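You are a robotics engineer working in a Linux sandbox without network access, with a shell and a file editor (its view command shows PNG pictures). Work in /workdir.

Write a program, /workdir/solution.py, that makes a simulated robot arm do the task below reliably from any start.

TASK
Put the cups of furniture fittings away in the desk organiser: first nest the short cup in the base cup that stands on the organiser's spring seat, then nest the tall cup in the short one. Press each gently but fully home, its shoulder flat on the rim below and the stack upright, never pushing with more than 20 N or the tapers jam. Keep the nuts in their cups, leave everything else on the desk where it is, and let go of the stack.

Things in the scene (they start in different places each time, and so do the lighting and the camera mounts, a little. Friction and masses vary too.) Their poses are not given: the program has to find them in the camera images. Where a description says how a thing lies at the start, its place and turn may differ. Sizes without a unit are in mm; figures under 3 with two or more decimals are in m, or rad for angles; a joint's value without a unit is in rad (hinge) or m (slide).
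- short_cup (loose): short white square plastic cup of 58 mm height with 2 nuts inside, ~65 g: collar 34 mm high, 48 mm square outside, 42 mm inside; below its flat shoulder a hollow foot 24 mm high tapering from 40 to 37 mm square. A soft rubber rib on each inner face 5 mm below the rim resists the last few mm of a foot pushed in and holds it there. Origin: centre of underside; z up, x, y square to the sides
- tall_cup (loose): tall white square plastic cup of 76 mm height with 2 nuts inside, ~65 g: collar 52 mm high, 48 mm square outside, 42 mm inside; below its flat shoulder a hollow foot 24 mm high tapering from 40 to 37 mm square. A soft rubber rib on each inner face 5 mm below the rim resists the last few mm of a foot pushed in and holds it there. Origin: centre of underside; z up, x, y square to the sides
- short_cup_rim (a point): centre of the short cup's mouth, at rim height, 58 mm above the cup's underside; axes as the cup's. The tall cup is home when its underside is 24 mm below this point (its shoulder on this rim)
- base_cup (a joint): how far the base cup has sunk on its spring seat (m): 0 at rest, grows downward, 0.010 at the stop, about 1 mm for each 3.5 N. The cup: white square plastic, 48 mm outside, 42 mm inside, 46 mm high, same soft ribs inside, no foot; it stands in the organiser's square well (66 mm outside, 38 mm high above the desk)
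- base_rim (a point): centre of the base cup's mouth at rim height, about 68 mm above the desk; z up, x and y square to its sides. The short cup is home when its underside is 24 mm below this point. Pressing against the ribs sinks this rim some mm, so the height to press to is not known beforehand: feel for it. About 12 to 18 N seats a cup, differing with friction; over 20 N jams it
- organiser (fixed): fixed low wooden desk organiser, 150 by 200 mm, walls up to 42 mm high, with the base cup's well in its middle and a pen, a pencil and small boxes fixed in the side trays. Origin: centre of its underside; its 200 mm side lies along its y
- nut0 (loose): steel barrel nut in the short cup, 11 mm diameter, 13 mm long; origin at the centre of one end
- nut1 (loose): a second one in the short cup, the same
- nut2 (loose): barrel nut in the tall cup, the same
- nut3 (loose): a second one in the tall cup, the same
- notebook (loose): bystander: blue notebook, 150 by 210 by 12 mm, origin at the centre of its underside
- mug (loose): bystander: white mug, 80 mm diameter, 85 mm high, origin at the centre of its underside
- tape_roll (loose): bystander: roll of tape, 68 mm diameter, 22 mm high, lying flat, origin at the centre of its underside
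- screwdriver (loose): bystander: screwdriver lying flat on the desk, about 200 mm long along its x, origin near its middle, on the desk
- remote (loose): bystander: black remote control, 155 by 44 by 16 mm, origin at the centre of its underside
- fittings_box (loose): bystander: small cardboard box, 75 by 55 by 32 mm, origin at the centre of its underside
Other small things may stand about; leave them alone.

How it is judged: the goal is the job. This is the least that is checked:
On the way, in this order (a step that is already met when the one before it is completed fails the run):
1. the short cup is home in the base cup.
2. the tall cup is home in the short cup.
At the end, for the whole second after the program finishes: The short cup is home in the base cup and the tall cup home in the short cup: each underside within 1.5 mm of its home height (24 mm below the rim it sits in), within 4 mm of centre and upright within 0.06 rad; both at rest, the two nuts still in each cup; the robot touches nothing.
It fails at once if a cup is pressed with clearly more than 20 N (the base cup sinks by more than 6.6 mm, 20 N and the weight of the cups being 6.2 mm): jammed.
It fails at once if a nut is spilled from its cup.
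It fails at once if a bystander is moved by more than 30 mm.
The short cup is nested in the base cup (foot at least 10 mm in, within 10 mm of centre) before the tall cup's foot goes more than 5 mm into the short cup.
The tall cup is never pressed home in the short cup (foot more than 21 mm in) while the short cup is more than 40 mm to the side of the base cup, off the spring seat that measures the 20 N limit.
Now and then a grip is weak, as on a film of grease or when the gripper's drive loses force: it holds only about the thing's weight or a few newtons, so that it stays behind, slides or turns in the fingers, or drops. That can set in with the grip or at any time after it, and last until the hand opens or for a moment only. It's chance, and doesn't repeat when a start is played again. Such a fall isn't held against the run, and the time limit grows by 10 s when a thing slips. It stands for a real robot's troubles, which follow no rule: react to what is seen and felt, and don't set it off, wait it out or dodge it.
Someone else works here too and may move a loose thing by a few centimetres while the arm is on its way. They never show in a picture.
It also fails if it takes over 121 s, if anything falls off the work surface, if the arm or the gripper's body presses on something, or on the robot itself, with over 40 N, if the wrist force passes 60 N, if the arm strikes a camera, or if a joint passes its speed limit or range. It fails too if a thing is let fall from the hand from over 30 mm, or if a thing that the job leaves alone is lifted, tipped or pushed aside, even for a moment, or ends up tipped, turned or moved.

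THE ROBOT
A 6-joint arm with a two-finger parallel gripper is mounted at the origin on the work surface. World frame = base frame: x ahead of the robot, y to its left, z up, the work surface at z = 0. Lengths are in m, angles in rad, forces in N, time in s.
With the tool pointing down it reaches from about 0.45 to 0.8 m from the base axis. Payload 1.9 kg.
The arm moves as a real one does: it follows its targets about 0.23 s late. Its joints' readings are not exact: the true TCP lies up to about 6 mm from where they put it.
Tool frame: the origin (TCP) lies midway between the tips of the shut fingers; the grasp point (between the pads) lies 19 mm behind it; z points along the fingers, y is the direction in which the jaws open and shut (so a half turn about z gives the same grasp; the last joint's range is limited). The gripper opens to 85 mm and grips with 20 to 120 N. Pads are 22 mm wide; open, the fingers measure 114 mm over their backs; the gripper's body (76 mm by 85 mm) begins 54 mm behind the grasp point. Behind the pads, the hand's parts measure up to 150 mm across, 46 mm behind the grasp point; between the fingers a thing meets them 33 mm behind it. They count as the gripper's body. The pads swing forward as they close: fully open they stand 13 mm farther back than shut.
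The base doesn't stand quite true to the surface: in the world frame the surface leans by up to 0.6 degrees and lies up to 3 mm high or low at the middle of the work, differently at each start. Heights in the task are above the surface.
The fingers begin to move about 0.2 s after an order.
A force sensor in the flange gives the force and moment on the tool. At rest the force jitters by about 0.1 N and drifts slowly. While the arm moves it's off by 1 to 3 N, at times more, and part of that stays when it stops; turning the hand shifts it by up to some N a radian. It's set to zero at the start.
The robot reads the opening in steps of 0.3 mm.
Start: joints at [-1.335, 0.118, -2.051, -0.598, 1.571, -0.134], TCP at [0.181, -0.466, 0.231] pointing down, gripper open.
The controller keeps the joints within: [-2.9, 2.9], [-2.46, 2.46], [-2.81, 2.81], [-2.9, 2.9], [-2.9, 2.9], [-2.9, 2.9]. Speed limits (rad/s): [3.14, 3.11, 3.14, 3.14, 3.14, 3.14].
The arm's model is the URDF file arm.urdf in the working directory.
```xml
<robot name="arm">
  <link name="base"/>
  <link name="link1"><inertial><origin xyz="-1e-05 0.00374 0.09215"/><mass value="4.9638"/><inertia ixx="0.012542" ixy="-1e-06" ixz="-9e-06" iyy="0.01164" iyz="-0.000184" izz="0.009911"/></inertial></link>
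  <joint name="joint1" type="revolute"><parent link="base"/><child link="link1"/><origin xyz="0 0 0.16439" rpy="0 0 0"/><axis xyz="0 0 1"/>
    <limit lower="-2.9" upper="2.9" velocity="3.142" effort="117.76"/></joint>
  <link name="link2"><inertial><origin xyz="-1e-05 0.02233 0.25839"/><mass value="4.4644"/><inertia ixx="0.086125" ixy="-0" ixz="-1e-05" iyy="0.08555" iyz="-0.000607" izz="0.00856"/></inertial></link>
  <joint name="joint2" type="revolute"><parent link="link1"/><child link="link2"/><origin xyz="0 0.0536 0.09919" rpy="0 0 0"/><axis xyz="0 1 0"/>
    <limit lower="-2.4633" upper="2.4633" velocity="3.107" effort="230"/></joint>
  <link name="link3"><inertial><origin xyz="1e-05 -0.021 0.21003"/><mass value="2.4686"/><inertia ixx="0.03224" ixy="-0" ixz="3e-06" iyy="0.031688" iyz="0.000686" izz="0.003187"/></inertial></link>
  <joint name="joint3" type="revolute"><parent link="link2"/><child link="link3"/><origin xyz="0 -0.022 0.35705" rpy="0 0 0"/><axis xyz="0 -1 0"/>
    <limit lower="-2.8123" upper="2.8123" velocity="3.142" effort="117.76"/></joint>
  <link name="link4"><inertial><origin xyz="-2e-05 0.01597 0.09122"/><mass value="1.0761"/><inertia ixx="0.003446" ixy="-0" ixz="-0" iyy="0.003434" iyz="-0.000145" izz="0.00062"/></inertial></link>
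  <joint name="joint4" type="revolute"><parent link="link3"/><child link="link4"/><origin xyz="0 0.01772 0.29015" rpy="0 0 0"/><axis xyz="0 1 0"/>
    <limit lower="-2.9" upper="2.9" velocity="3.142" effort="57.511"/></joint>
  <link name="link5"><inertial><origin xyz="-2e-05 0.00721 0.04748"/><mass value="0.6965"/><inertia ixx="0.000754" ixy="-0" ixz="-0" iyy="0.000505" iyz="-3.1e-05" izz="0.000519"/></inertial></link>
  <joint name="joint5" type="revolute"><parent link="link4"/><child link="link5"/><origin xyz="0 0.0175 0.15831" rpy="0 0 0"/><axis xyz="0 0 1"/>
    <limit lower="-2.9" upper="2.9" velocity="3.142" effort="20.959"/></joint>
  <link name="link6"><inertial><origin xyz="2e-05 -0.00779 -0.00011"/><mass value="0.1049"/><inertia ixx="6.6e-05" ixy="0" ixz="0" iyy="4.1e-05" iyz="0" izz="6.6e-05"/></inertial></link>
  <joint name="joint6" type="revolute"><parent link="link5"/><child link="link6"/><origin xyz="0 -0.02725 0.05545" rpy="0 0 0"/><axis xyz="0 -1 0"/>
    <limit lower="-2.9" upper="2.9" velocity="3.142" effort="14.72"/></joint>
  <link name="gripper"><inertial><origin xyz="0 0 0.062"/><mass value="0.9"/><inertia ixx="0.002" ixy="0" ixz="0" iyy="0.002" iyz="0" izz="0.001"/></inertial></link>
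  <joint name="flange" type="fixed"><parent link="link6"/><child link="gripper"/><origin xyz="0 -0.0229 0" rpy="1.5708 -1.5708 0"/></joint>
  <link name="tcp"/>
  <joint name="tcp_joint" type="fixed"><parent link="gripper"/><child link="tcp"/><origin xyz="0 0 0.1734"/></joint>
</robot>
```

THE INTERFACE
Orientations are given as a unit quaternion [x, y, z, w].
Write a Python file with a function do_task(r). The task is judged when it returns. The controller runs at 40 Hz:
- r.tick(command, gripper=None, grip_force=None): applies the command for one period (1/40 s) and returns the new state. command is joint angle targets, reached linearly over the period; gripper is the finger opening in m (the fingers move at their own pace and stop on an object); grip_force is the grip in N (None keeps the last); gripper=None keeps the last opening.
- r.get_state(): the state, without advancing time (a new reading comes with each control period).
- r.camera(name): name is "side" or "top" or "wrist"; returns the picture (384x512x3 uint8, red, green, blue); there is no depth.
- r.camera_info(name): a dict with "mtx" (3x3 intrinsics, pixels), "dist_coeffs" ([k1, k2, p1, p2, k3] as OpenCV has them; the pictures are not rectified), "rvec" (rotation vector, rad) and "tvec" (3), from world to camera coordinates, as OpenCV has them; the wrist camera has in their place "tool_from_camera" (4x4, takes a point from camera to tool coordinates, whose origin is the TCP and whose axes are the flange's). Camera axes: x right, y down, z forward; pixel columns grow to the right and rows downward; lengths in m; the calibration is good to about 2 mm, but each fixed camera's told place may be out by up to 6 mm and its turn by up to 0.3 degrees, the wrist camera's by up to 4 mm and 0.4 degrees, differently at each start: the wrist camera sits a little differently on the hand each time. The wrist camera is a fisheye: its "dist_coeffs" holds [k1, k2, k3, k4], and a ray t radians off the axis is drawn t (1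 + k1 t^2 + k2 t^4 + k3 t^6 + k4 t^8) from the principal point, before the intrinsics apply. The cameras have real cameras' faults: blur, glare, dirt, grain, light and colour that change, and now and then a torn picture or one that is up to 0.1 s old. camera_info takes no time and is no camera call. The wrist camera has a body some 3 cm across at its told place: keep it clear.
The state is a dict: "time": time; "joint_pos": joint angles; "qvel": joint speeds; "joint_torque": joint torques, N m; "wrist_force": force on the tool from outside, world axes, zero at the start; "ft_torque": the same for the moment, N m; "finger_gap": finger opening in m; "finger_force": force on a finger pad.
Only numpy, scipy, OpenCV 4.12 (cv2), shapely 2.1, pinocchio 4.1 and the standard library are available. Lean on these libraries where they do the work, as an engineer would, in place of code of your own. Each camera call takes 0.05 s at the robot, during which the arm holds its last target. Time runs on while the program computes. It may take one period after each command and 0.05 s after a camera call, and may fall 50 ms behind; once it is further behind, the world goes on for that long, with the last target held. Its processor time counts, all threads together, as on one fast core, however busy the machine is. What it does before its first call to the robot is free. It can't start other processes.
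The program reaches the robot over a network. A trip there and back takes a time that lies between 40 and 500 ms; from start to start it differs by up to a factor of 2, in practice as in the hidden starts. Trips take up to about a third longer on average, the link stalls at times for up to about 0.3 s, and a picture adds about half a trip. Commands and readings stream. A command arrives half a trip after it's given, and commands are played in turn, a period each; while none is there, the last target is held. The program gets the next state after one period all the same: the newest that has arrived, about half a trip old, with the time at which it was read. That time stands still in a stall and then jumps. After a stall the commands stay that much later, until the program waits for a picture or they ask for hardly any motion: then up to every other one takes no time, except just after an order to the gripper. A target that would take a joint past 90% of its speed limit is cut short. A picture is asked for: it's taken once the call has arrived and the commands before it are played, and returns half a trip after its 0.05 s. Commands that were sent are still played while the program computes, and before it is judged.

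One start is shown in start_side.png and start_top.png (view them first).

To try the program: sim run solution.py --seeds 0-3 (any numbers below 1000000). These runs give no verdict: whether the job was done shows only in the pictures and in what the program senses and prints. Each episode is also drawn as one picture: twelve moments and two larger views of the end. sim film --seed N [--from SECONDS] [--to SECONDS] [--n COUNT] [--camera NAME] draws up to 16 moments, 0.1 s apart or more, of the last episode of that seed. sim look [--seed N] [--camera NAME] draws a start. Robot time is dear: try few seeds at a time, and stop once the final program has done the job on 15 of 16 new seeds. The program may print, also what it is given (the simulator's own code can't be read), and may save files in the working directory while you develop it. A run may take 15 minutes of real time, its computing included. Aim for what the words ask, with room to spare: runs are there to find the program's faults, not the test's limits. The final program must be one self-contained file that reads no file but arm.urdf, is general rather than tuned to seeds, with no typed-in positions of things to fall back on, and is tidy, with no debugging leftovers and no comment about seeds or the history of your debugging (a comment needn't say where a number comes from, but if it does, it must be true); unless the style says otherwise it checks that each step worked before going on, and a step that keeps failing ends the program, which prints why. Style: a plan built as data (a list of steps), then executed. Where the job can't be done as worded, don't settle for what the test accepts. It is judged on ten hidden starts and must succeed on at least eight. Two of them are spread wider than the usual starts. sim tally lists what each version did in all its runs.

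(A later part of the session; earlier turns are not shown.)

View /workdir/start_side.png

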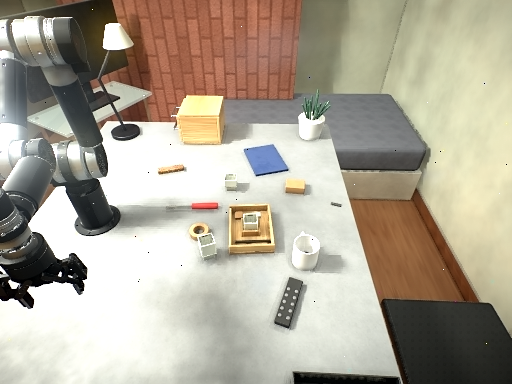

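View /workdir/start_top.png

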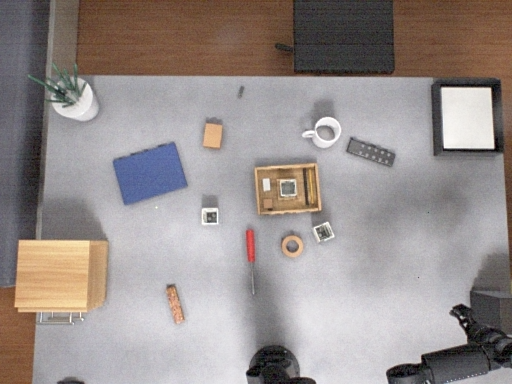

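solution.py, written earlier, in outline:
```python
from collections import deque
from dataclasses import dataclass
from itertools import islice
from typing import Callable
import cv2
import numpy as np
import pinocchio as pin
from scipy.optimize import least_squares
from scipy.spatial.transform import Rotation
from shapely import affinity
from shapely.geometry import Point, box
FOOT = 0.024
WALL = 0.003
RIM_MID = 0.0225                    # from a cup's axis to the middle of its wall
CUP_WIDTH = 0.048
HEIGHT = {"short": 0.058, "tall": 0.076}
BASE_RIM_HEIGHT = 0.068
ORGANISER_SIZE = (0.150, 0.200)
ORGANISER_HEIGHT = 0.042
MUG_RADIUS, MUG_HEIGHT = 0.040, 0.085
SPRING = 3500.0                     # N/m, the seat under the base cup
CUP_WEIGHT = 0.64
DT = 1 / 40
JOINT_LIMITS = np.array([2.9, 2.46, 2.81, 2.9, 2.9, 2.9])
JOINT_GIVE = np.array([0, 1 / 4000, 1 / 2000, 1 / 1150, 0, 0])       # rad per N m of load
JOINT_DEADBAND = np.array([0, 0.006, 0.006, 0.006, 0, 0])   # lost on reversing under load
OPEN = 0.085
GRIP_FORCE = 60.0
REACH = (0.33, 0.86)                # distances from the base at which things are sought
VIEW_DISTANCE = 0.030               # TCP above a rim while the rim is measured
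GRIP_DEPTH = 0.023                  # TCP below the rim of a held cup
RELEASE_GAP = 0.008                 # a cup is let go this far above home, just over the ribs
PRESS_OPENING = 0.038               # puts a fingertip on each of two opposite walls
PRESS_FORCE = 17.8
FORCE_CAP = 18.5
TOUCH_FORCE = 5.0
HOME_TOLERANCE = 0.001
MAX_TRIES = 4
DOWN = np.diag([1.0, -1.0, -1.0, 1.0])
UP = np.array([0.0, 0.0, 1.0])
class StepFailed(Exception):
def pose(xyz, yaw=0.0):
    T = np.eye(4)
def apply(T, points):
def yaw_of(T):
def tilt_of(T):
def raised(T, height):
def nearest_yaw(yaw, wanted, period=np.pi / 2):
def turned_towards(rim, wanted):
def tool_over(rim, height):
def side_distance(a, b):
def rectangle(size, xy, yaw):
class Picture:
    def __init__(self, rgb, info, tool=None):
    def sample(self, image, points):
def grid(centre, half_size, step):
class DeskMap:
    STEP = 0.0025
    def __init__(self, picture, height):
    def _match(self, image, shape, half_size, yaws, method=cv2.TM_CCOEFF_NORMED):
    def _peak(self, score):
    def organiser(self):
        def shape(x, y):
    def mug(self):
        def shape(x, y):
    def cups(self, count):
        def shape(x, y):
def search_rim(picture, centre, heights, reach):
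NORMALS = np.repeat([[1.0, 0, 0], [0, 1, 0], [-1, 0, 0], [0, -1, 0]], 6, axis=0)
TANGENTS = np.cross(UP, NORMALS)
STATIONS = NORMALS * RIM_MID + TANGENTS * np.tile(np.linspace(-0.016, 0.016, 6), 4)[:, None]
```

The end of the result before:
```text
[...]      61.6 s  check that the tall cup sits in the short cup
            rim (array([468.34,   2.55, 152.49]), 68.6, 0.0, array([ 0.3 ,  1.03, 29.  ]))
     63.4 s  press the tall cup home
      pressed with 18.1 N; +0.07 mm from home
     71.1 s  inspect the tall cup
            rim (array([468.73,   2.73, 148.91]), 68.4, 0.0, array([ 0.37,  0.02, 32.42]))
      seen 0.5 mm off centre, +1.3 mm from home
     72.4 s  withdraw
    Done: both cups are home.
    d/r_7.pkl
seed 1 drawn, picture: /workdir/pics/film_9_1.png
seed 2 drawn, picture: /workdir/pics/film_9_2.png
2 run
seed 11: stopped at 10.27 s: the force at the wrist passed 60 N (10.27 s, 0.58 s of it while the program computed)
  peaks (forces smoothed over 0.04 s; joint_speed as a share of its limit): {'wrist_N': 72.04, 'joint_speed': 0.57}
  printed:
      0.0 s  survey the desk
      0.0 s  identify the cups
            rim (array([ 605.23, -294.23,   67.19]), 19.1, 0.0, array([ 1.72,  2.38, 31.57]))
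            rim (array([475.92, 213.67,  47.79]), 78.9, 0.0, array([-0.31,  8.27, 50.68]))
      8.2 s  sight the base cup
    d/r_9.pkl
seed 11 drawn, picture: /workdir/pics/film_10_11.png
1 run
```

```bash
cd /workdir; sim film --seed 11 --from 8.6 --to 10.3 --n 12; python3 -c "
import pickle,numpy as np
np.set_printoptions(precision=3,suppress=True,linewidth=200)
d=pickle.load(open('d/r_9.pkl','rb'))
for l in d['log'][-70::5]: print(l[2]['time'],l[0],l[1],l[2]['joint_pos'],l[2]['wrist_force'])
"; ls -t pics | head -2
```

```text
picture: /workdir/pics/part_0_11.png
8.45 [0.468 0.215 0.114] [0.468 0.215 0.098] [ 0.301  0.48  -2.191 -1.101  1.571 -1.139] [2.08  3.4   0.339]
8.5833 [0.468 0.215 0.127] [0.468 0.215 0.098] [ 0.301  0.48  -2.191 -1.101  1.571 -1.139] [2.224 3.723 0.349]
8.6833 [0.467 0.216 0.13 ] [0.466 0.215 0.099] [ 0.301  0.475 -2.191 -1.092  1.571 -1.139] [ 2.279  4.152 -0.227]
8.8333 [0.463 0.225 0.13 ] [0.465 0.214 0.109] [ 0.301  0.44  -2.184 -1.047  1.571 -1.139] [1.75  2.952 0.596]
8.9167 [0.454 0.243 0.13 ] [0.466 0.215 0.118] [ 0.301  0.418 -2.176 -1.021  1.571 -1.139] [1.789 3.224 0.816]
9.0667 [0.442 0.268 0.13 ] [0.467 0.216 0.127] [ 0.302  0.395 -2.168 -0.992  1.571 -1.137] [1.814 3.279 0.814]
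9.2 [0.427 0.299 0.13 ] [0.464 0.222 0.129] [ 0.316  0.389 -2.165 -0.983  1.571 -1.096] [2.621 2.21  0.99 ]
9.3333 [0.411 0.334 0.13 ] [0.457 0.236 0.129] [ 0.347  0.389 -2.164 -0.98   1.571 -1.007] [ 2.552  4.28  -0.148]
9.45 [0.392 0.371 0.13 ] [0.448 0.256 0.13 ] [ 0.39   0.389 -2.159 -0.977  1.571 -0.889] [2.851 3.657 0.498]
9.5833 [0.374 0.41  0.13 ] [0.435 0.286 0.132] [ 0.453  0.392 -2.146 -0.971  1.571 -0.714] [2.184 2.577 0.396]
9.6917 [0.355 0.449 0.13 ] [0.421 0.314 0.132] [ 0.512  0.402 -2.127 -0.962  1.571 -0.547] [ 2.325  2.683 -0.319]
9.8333 [0.338 0.486 0.13 ] [0.402 0.354 0.132] [ 0.597  0.422 -2.089 -0.944  1.571 -0.308] [2.592 1.436 0.963]
9.9417 [0.321 0.519 0.13 ] [0.387 0.387 0.132] [ 0.663  0.443 -2.05  -0.926  1.571 -0.116] [2.212 2.351 1.883]
10.075 [0.308 0.548 0.13 ] [0.367 0.428 0.132] [ 0.743  0.475 -1.989 -0.897  1.571  0.119] [3.359 2.507 1.742]
part_0_11.png
film_10_11.png
```

```bash
cd /workdir; python3 show.py d/r_8.pkl; cp m1.png m2.png; python3 show.py d/r_7.pkl
```

View /workdir/m1.png

View /workdir/m2.png

View /workdir/m.png

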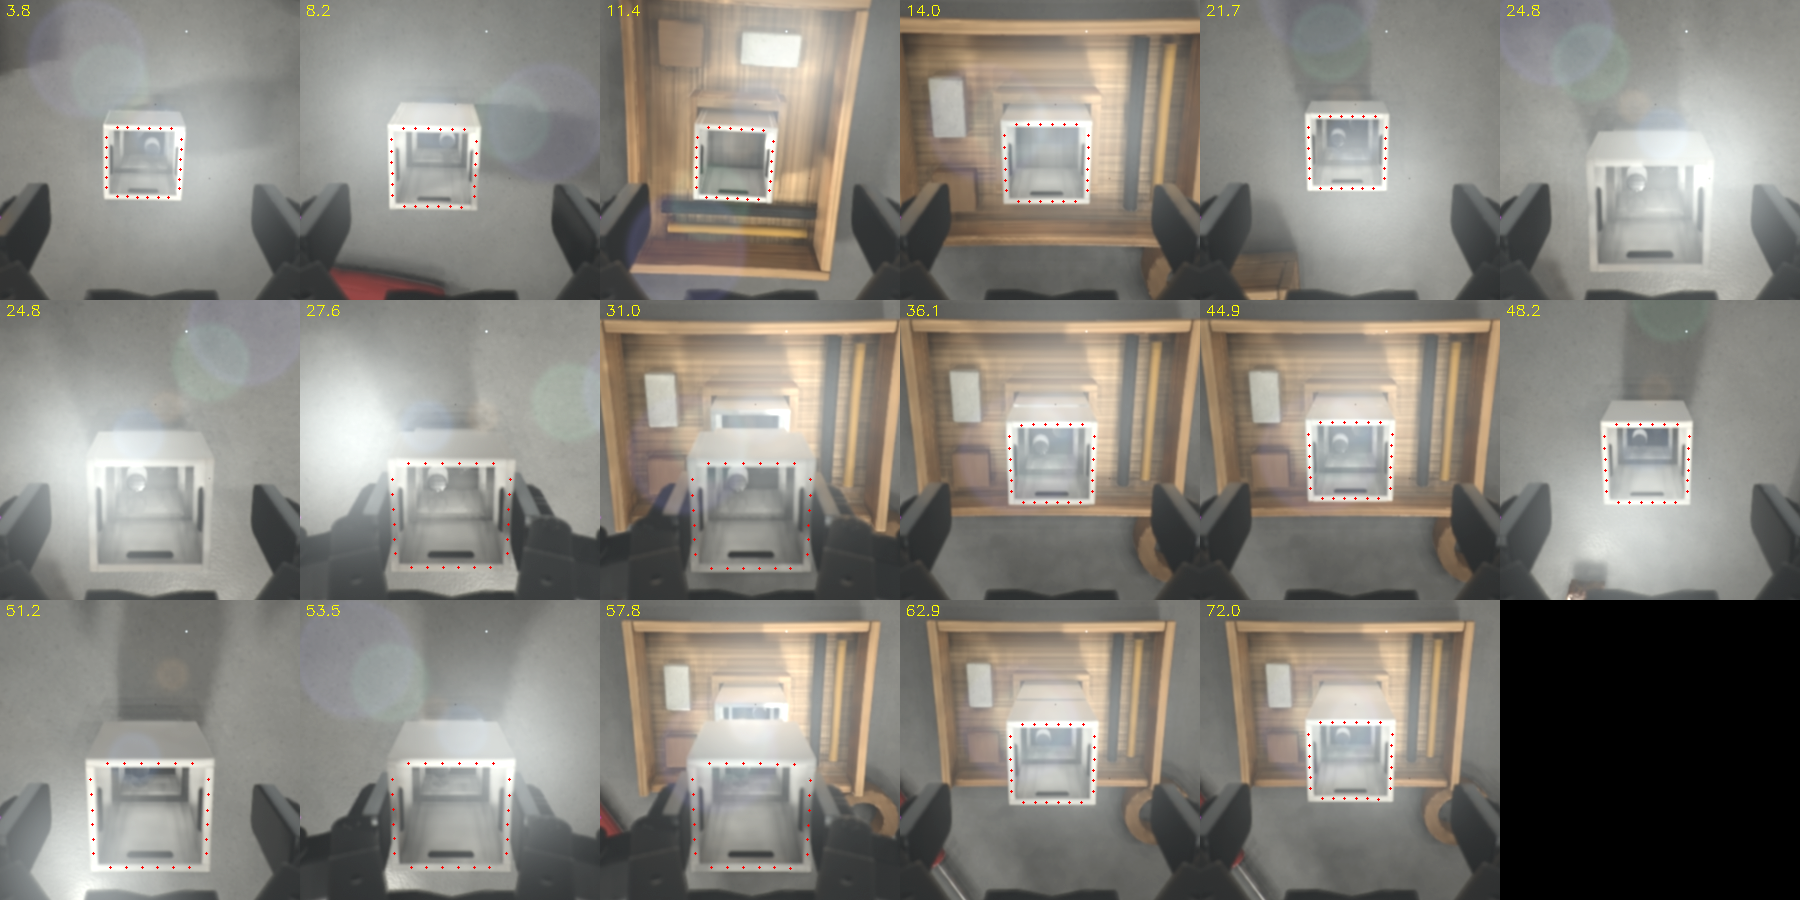

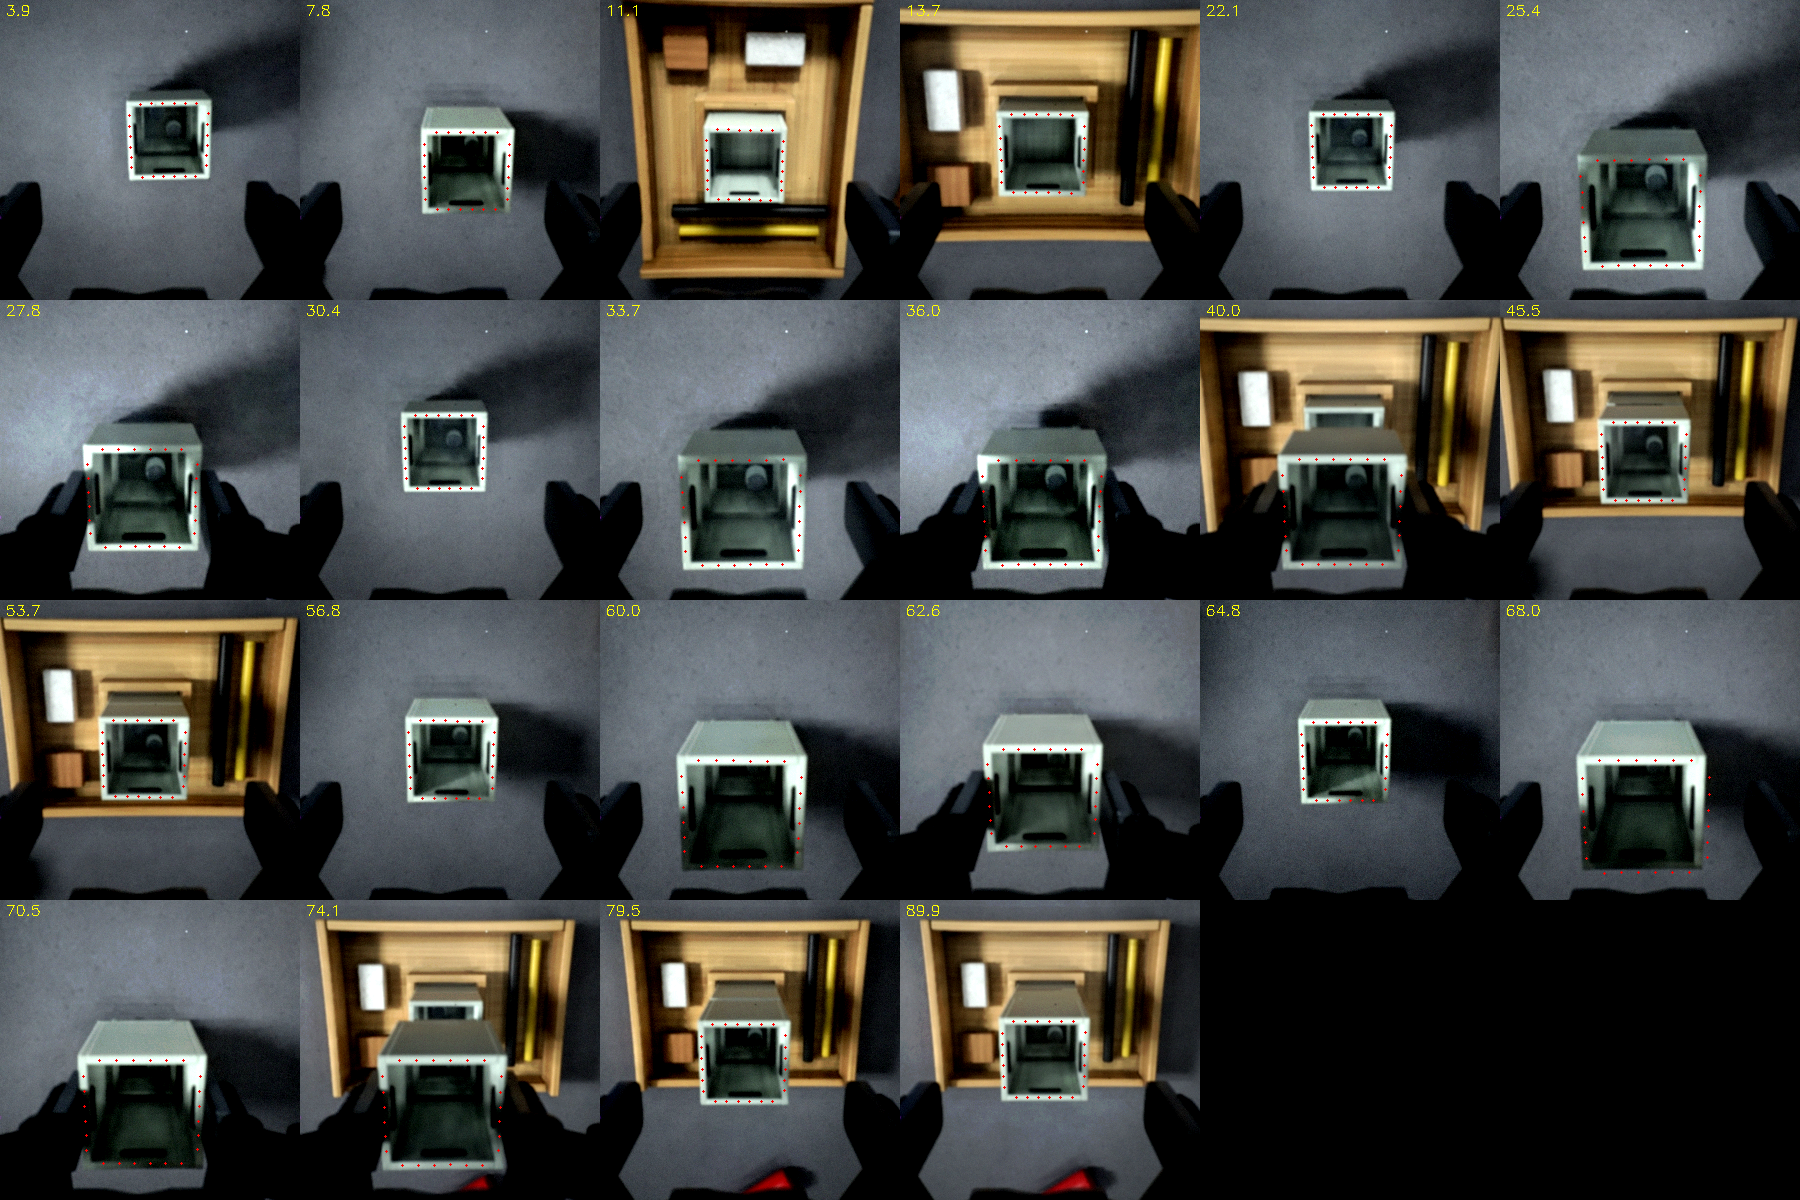

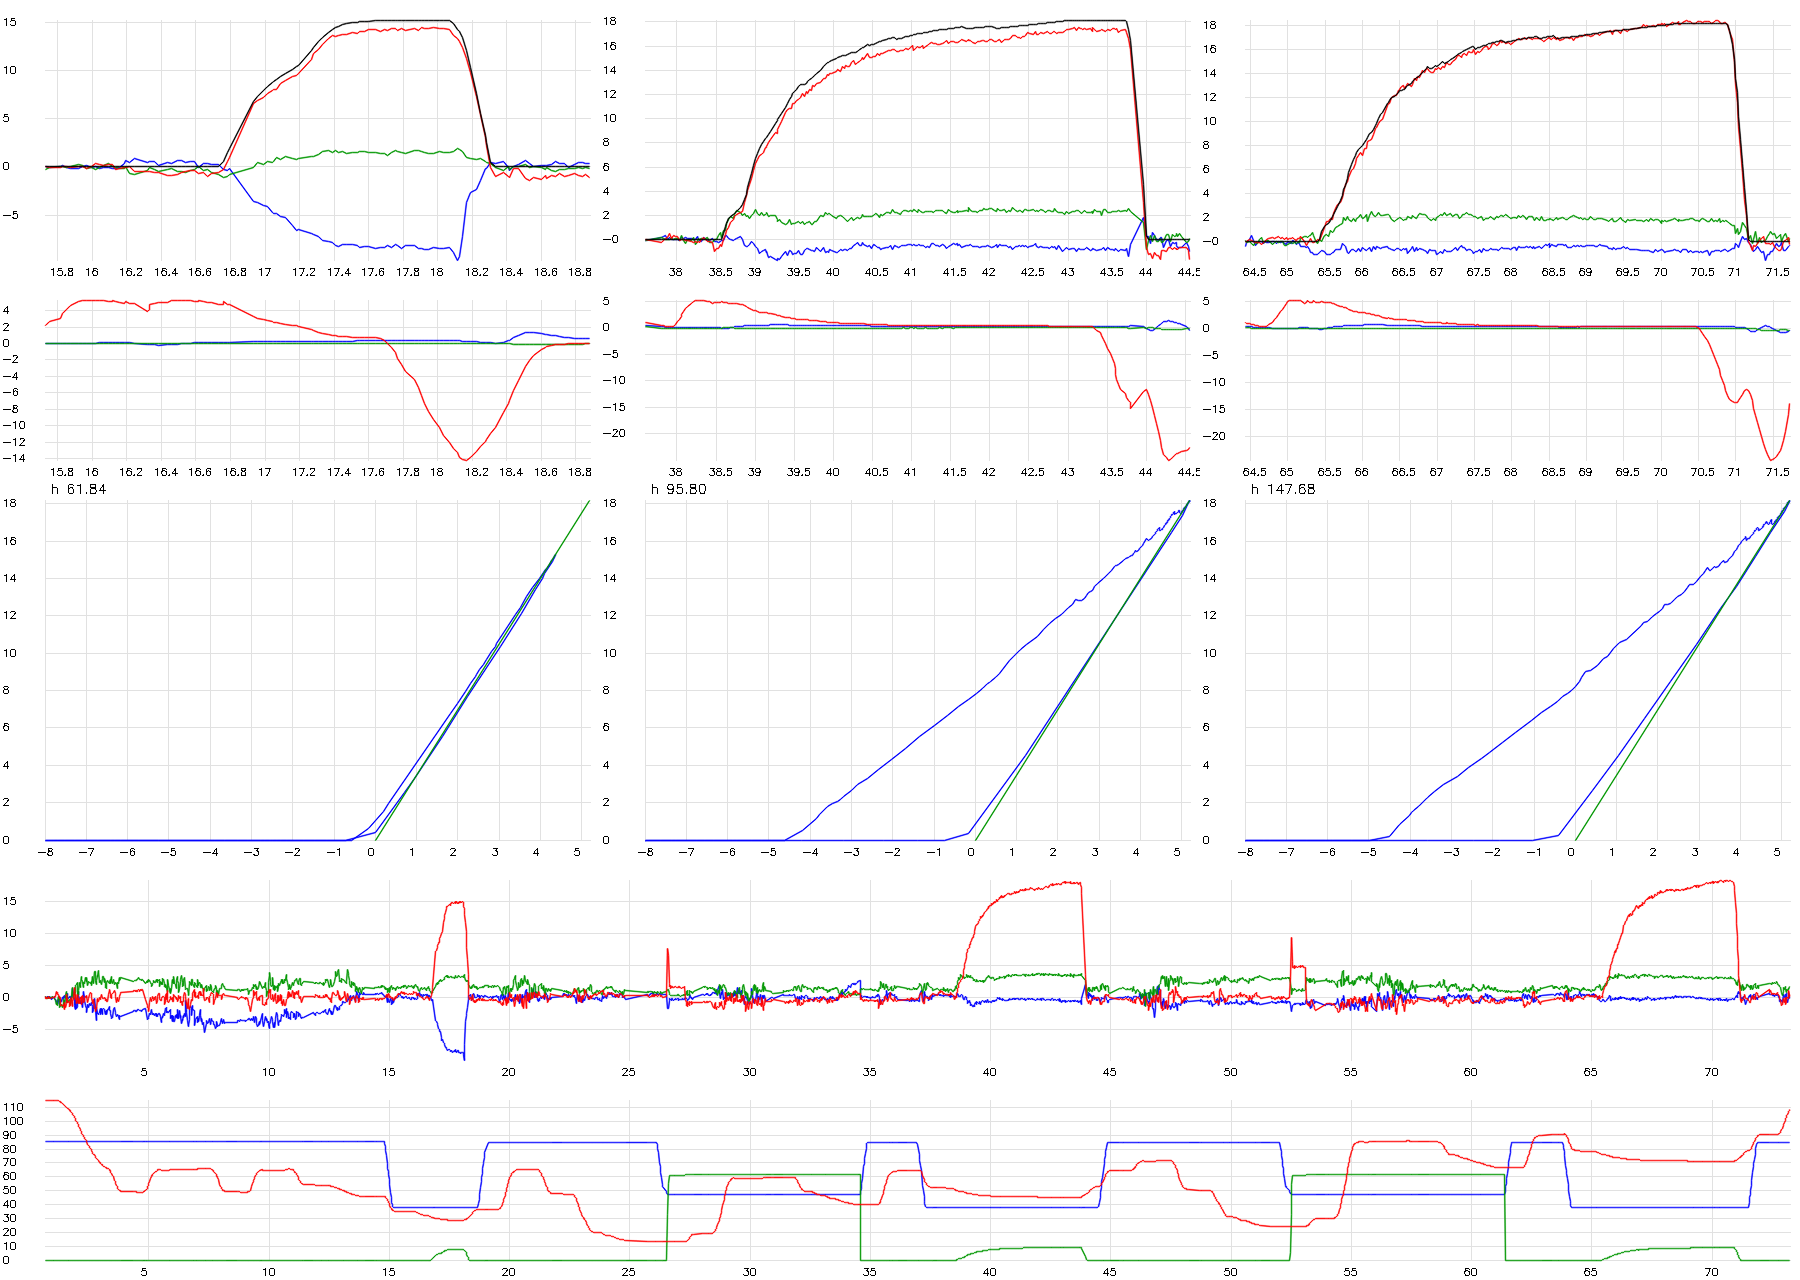

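```bash
cd /workdir; cat > rib.py <<'E'
import solution as S, pickle, numpy as np
rows=[]
for n in (6,7,8):
  for im,T,info,c,h,reach,R,t in pickle.load(open(f'd/r_{n}.pkl','rb'))['shots']:
    if R is None: continue
    p=S.Picture(im,info,T); R=S.turned_towards(R,S.yaw_of(T)); eye=np.linalg.inv(p.from_world@R)[:3,3]
    r=np.arange(.016,.023,.0001); o=[]
    for N in ([0,1,0],[0,-1,0],[-1,0,0]):
      N=np.array(N,float); Tn=np.cross(S.UP,N)
      pts=N*r[None,:,None]+Tn*np.linspace(-.005,.005,7)[:,None,None]-.005*S.UP
      v=p.sample(p.grey,S.apply(R,pts)).mean(0); o.append(r[v.argmin()]*1e3)
    print(n,'%.1f'%t,(eye*1e3).round(),np.round(o,1))
E
python3 rib.py | awk 'NR%2'
```

```text
6 3.3 [ 72.  -3. 224.] [20.1 16.  20.2]
6 9.2 [ 70.  -2. 189.] [20.2 16.  20.2]
6 20.9 [ 71.   1. 240.] [20.  19.8 20.4]
6 28.0 [ 71.   0. 118.] [20.6 20.6 20.1]
6 38.6 [ 70.   0. 169.] [19.9 20.1 20.2]
6 51.0 [ 72.   1. 224.] [16.  20.3 20.3]
6 58.1 [ 70.  -0. 117.] [20.6 20.5 20.2]
6 67.7 [ 70.   0. 170.] [20.1 20.  20. ]
7 3.8 [ 81.  -2. 191.] [19.9 20.4 20.5]
7 11.4 [ 81.  -5. 189.] [20.2 16.  20.6]
7 21.7 [ 73.  -2. 187.] [20.2 20.  20.5]
7 31.0 [ 73.   1. 118.] [20.4 20.2 20.1]
7 44.9 [ 73.   0. 174.] [20. 20. 20.]
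7 51.2 [ 73.  -0. 119.] [20.1 20.4 20.3]
7 57.8 [ 73.   1. 119.] [20.3 20.3 20.3]
7 72.0 [ 73.   0. 174.] [19.9 20.2 19.9]
8 7.8 [ 76.   9. 168.] [19.8 20.6 20.3]
8 13.7 [ 68.  -4. 172.] [20.1 16.  20.6]
8 25.4 [ 71.  -4. 117.] [19.4 16.2 20.6]
8 30.4 [ 71.  -3. 183.] [19.9 17.2 20.3]
8 36.0 [ 71.  -3. 118.] [19.6 20.5 19.4]
8 45.5 [ 72.  -3. 170.] [19.8 20.4 20.9]
8 56.8 [ 71.   1. 170.] [19.9 16.  20.7]
8 62.6 [ 71.  -3. 130.] [20.  16.  20.2]
8 68.0 [ 68.  -2. 110.] [20.2 17.3 16.9]
8 74.1 [ 72.  -3. 118.] [19.7 20.3 19.7]
8 89.9 [ 72.  -4. 175.] [20.  16.  20.8]
```

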